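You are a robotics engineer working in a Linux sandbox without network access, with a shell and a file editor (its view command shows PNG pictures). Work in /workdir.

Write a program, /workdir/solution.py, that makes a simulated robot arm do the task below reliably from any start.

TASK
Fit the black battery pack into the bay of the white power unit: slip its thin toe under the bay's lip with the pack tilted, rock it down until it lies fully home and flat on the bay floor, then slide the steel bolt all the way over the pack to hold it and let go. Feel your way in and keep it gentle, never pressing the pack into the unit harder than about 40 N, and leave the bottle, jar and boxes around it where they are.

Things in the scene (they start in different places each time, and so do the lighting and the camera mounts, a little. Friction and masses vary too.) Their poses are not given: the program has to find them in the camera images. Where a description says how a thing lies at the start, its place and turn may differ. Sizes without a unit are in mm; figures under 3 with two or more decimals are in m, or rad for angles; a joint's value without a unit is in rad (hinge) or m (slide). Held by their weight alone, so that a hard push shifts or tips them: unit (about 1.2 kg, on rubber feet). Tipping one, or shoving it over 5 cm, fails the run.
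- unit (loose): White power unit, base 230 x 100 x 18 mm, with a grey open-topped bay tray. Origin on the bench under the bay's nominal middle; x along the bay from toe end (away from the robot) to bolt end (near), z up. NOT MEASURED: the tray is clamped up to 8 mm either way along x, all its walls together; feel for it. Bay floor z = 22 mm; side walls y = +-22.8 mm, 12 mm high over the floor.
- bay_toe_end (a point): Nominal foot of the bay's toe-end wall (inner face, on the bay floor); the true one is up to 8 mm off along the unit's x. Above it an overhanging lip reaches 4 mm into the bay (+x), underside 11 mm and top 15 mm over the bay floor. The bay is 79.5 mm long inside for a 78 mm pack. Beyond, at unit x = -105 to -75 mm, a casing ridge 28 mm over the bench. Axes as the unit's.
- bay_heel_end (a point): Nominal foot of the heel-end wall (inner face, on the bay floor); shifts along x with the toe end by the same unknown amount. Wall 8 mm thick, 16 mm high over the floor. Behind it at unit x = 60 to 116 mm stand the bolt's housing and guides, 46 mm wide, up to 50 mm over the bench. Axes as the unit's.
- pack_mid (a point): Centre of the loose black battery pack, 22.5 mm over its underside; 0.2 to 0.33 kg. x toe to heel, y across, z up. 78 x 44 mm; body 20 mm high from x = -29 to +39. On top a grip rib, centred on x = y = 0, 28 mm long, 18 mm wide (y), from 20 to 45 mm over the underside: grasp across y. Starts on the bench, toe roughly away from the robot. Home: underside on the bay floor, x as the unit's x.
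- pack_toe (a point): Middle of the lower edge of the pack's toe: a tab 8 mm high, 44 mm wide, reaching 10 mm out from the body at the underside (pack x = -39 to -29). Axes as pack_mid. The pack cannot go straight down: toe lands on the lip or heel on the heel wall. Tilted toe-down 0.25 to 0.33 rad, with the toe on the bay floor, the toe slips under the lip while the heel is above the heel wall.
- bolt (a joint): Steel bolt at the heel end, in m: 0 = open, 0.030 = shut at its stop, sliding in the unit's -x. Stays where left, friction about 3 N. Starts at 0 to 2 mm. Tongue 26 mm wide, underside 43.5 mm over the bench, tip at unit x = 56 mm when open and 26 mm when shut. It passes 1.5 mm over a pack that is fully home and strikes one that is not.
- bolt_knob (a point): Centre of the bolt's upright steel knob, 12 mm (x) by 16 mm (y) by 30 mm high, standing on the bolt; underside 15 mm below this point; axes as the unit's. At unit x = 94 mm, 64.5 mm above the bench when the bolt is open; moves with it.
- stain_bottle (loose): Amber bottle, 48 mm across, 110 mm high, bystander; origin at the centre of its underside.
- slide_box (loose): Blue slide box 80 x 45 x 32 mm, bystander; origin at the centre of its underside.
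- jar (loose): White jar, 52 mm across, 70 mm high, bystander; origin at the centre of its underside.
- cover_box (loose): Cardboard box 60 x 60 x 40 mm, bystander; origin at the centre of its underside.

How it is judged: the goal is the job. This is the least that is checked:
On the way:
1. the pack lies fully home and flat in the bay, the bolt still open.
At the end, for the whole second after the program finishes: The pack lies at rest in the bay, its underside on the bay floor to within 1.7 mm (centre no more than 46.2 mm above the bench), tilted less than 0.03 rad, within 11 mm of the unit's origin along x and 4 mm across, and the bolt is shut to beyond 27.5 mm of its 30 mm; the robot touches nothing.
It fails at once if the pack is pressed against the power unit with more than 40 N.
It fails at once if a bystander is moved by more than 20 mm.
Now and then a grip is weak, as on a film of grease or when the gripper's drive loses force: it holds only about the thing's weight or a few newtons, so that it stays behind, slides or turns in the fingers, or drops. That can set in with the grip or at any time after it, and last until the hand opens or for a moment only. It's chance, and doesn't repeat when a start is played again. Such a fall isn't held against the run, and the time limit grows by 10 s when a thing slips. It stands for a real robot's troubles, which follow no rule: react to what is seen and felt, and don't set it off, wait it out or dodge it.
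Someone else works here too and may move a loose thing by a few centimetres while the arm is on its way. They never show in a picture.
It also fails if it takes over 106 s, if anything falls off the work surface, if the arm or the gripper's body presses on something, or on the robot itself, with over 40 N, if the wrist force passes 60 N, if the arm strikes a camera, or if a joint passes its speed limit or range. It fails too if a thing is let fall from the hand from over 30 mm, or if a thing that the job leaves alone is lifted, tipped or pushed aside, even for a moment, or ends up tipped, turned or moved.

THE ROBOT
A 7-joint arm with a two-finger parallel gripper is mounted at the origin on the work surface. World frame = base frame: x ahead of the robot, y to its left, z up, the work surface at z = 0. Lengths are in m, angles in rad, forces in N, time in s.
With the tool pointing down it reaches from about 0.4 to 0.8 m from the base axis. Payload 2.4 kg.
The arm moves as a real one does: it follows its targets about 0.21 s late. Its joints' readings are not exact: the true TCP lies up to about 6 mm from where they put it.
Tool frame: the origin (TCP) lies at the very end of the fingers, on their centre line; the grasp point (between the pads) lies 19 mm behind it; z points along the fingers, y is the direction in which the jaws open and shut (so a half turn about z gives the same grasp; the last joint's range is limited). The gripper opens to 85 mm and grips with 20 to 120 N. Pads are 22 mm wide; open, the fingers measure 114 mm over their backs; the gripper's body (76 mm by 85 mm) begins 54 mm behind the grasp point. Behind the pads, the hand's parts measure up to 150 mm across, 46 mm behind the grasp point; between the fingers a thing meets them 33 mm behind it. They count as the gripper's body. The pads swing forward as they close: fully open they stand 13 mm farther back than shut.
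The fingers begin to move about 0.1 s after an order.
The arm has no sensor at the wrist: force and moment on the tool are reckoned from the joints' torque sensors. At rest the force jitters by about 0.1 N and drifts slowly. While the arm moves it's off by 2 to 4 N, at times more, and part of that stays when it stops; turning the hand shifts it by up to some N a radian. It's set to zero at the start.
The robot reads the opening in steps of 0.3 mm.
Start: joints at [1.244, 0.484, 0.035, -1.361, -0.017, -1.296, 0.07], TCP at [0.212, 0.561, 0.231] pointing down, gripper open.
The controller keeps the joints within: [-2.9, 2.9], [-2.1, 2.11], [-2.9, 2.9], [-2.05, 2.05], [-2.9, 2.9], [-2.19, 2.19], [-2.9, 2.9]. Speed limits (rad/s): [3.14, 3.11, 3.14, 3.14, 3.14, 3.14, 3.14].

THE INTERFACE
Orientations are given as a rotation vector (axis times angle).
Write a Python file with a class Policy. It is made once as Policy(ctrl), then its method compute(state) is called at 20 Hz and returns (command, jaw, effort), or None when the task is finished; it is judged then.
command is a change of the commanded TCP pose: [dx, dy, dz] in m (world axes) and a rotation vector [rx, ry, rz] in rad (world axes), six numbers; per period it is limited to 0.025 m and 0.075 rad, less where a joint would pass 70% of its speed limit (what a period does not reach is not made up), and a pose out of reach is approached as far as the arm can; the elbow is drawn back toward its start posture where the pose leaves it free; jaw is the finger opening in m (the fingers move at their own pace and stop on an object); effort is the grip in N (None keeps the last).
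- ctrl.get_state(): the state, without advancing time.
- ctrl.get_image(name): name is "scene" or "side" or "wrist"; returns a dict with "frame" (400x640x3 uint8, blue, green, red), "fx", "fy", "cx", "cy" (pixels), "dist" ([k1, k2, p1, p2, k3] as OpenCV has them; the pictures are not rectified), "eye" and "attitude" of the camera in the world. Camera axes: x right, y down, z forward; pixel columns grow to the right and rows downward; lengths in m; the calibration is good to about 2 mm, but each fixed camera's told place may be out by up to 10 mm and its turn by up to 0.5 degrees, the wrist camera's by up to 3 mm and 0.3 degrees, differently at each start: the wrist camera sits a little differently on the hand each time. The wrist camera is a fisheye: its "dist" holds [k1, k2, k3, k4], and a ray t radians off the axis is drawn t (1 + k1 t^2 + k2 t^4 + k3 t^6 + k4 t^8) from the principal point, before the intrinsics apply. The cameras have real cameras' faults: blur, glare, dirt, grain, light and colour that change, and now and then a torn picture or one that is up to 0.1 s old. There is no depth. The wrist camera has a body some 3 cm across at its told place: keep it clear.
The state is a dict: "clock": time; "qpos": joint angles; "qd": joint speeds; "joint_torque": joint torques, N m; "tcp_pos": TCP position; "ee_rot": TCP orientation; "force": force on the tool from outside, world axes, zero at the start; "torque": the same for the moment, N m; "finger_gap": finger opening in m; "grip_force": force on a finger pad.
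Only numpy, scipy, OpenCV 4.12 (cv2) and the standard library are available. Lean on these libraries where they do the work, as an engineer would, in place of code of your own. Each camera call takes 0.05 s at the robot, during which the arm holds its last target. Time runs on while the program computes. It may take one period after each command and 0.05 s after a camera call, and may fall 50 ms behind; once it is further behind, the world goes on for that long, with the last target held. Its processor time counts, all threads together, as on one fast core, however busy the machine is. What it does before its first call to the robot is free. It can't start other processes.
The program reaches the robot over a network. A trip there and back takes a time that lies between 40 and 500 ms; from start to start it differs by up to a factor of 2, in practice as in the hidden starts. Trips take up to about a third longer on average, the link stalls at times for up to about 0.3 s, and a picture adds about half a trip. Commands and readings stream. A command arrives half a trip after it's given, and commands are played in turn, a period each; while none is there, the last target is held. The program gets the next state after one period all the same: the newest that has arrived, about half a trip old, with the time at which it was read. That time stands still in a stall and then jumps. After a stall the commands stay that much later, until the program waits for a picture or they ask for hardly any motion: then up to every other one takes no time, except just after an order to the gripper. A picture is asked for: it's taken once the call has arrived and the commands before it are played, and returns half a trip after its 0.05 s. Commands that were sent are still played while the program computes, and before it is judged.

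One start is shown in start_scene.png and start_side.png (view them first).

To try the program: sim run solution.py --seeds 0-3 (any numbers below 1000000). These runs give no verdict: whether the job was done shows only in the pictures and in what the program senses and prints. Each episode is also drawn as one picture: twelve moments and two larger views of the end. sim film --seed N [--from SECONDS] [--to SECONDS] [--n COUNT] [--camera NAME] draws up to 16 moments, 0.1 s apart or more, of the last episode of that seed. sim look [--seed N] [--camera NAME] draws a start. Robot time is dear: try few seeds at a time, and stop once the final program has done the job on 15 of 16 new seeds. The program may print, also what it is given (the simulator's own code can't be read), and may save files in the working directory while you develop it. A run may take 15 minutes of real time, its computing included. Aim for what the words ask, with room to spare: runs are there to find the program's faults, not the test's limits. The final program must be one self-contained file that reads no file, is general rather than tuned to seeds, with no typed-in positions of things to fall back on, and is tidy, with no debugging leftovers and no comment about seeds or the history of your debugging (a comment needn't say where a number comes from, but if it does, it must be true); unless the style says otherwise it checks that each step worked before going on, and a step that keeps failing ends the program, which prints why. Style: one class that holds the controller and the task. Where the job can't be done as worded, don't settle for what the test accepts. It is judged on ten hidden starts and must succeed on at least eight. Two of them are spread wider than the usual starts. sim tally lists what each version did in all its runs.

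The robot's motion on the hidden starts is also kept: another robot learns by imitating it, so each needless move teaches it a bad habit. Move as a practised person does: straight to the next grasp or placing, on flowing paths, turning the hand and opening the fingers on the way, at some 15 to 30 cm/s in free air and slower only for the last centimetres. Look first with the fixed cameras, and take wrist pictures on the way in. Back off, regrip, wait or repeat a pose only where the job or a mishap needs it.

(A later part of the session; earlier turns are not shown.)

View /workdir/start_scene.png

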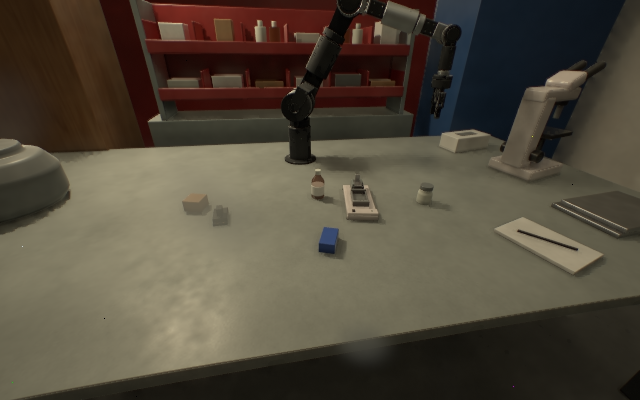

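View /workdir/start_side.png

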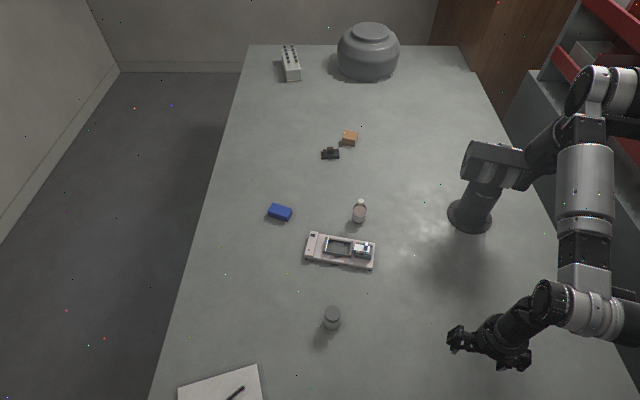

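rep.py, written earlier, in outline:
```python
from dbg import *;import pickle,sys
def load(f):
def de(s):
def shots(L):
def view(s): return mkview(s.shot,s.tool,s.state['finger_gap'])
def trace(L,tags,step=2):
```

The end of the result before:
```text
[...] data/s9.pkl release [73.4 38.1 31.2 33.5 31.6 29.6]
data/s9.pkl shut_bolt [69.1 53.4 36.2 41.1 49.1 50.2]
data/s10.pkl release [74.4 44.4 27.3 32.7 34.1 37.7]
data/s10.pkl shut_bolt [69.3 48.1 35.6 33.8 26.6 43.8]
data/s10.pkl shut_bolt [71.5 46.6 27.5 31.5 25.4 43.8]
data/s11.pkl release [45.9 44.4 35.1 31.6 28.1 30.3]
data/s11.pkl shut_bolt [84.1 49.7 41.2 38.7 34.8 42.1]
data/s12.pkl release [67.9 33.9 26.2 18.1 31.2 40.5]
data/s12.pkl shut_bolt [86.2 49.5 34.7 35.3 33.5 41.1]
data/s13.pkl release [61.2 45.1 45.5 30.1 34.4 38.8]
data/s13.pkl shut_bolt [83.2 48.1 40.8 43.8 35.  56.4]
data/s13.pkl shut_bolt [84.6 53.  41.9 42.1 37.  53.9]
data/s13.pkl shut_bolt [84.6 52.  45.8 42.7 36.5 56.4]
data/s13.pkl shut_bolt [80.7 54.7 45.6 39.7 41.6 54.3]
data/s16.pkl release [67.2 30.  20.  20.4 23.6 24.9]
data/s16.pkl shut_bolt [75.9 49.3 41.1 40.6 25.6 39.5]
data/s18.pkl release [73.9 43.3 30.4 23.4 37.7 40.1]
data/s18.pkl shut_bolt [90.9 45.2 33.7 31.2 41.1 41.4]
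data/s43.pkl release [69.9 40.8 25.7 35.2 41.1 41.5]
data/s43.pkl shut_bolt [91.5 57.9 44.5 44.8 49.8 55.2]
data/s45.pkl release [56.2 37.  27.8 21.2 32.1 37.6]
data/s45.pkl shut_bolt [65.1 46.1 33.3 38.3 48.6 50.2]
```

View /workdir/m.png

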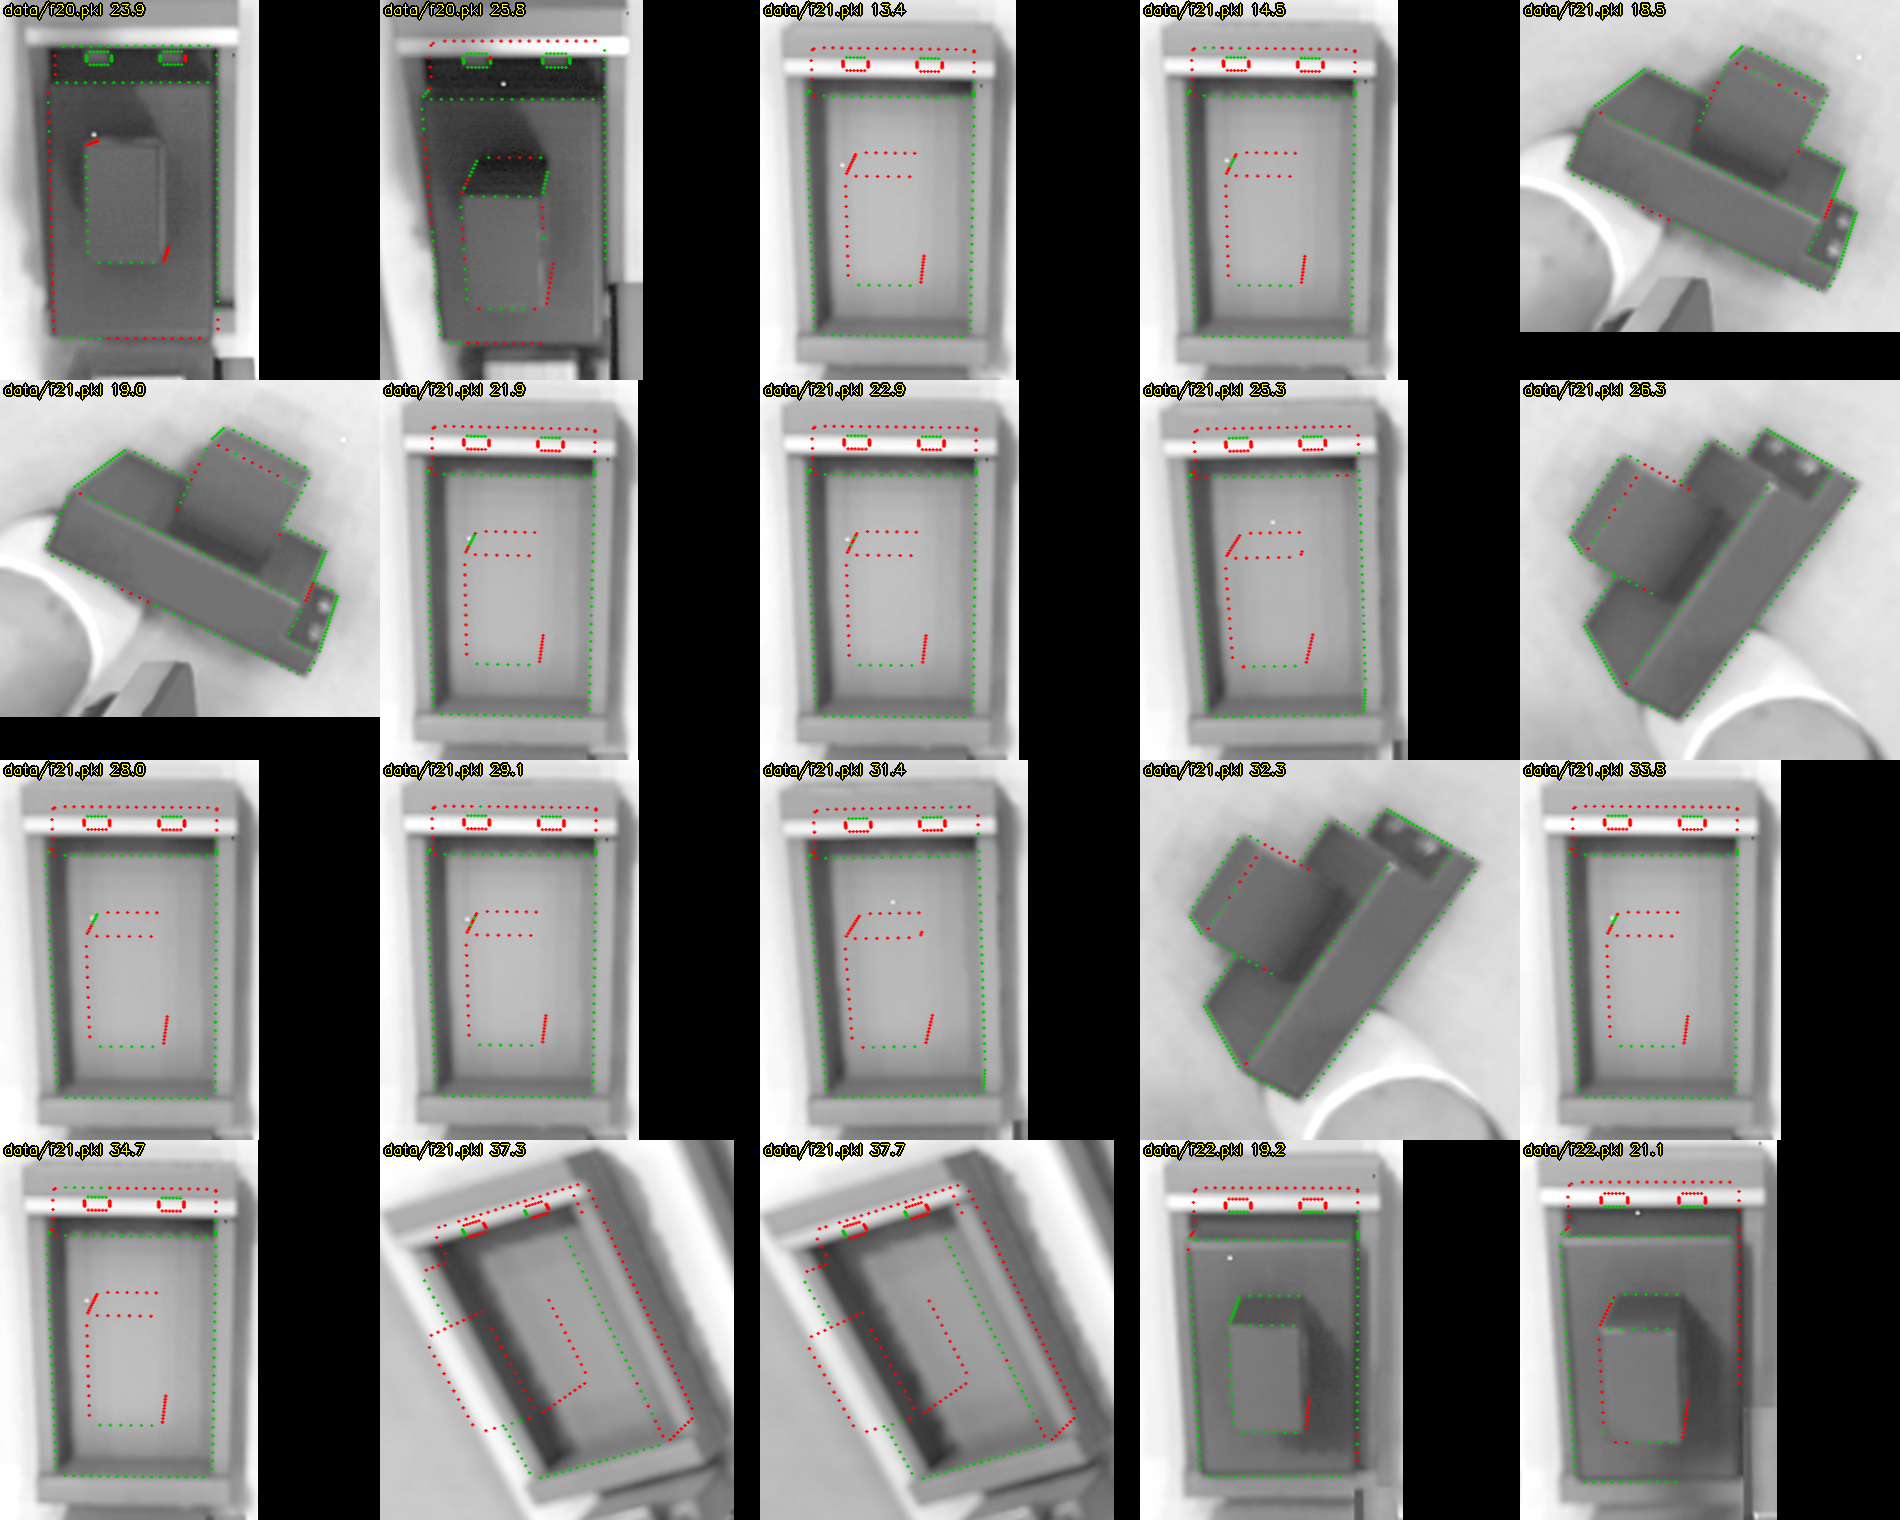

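```bash
cd /workdir && cat > td.py <<'E'
from rep import *;import glob
exec(open('part_b.py').read())
def br(v,t,xs,ys,z):
    p=np.array([(x,y,z) for x in xs for y in ys])*MM
    g=cv2.remap(v.gray,np.float32(project(v,apply(t,p)))[None],None,cv2.INTER_LINEAR,borderValue=np.nan)
    return np.nanmedian(g)
R={}
for f in sorted(glob.glob('data/[s]*.pkl')):
    U=None
    for s in shots(load(f)):
        if s.cam!='wrist' or 'U' not in s.objs or s.tag not in('carry','release','shut_bolt','retrieve'):continue
        u=s.objs['U'];v=view(s)
        if u.support<.5:continue
        a=br(v,seated(u),np.linspace(-24,10,6),np.linspace(-17,17,6),20)
        w=br(v,u.pose,np.linspace(-70,0,6),(-44,-40,40,44),18)
        l=br(v,u.pose@pose((u.tray,0,0)),(-44,-42),np.linspace(-20,20,6),37)
        R.setdefault((s.tag,f),[]).append('%.2f/%.2f'%(a/w,a/l))
for k in sorted(R):print(k,R[k][:3])
E
python3 td.py
```

```text
('carry', 'data/s10.pkl') ['0.65/0.90']
('carry', 'data/s11.pkl') ['0.57/0.76']
('carry', 'data/s12.pkl') ['0.44/0.75']
('carry', 'data/s13.pkl') ['0.63/0.93']
('carry', 'data/s16.pkl') ['0.58/0.87']
('carry', 'data/s18.pkl') ['0.66/0.99']
('carry', 'data/s20.pkl') ['0.62/1.04']
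('carry', 'data/s21.pkl') ['0.57/0.89']
('carry', 'data/s22.pkl') ['0.54/0.88']
('carry', 'data/s23.pkl') ['0.86/0.92', '0.85/0.93']
('carry', 'data/s24.pkl') ['0.88/0.95']
('carry', 'data/s4.pkl') ['0.55/0.58']
('carry', 'data/s43.pkl') ['0.75/0.97']
('carry', 'data/s45.pkl') ['0.75/1.03']
('carry', 'data/s5.pkl') ['0.65/0.60']
('carry', 'data/s6.pkl') ['0.67/0.91']
('carry', 'data/s7.pkl') ['0.57/0.63']
('carry', 'data/s8.pkl') ['0.72/1.27']
('carry', 'data/s9.pkl') ['0.65/1.00']
('release', 'data/s10.pkl') ['0.28/0.56']
('release', 'data/s11.pkl') ['0.17/0.29']
('release', 'data/s12.pkl') ['0.27/0.53']
('release', 'data/s13.pkl') ['0.24/0.37']
('release', 'data/s16.pkl') ['0.23/0.43']
('release', 'data/s18.pkl') ['0.45/0.80']
('release', 'data/s24.pkl') ['0.48/0.55']
('release', 'data/s4.pkl') ['0.26/0.30']
('release', 'data/s43.pkl') ['0.19/0.42']
('release', 'data/s45.pkl') ['0.36/0.60']
('release', 'data/s5.pkl') ['0.22/0.24']
('release', 'data/s6.pkl') ['0.45/0.64']
('release', 'data/s7.pkl') ['0.33/0.35']
('release', 'data/s8.pkl') ['0.25/0.40']
('release', 'data/s9.pkl') ['0.34/0.45']
('retrieve', 'data/s20.pkl') ['0.28/0.50']
('retrieve', 'data/s21.pkl') ['0.64/1.05', '0.62/1.00', '0.62/1.01']
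('retrieve', 'data/s22.pkl') ['0.35/0.58']
('retrieve', 'data/s23.pkl') ['0.83/0.93', '0.85/0.93', '0.85/0.93']
('shut_bolt', 'data/s10.pkl') ['0.43/0.68', '0.42/0.65']
('shut_bolt', 'data/s11.pkl') ['0.30/0.38']
('shut_bolt', 'data/s12.pkl') ['0.28/0.56']
('shut_bolt', 'data/s13.pkl') ['0.31/0.48', '0.32/0.49', '0.32/0.48']
('shut_bolt', 'data/s16.pkl') ['0.33/0.54']
('shut_bolt', 'data/s18.pkl') ['0.38/0.62']
('shut_bolt', 'data/s24.pkl') ['0.56/0.60']
('shut_bolt', 'data/s4.pkl') ['0.31/0.31', '0.32/0.31', '0.32/0.31']
('shut_bolt', 'data/s43.pkl') ['0.30/0.43']
('shut_bolt', 'data/s45.pkl') ['0.47/0.61']
('shut_bolt', 'data/s5.pkl') ['0.29/0.32']
('shut_bolt', 'data/s6.pkl') ['0.47/0.72']
('shut_bolt', 'data/s7.pkl') ['0.35/0.37']
('shut_bolt', 'data/s8.pkl') ['0.34/0.47']
('shut_bolt', 'data/s9.pkl') ['0.45/0.55']
```

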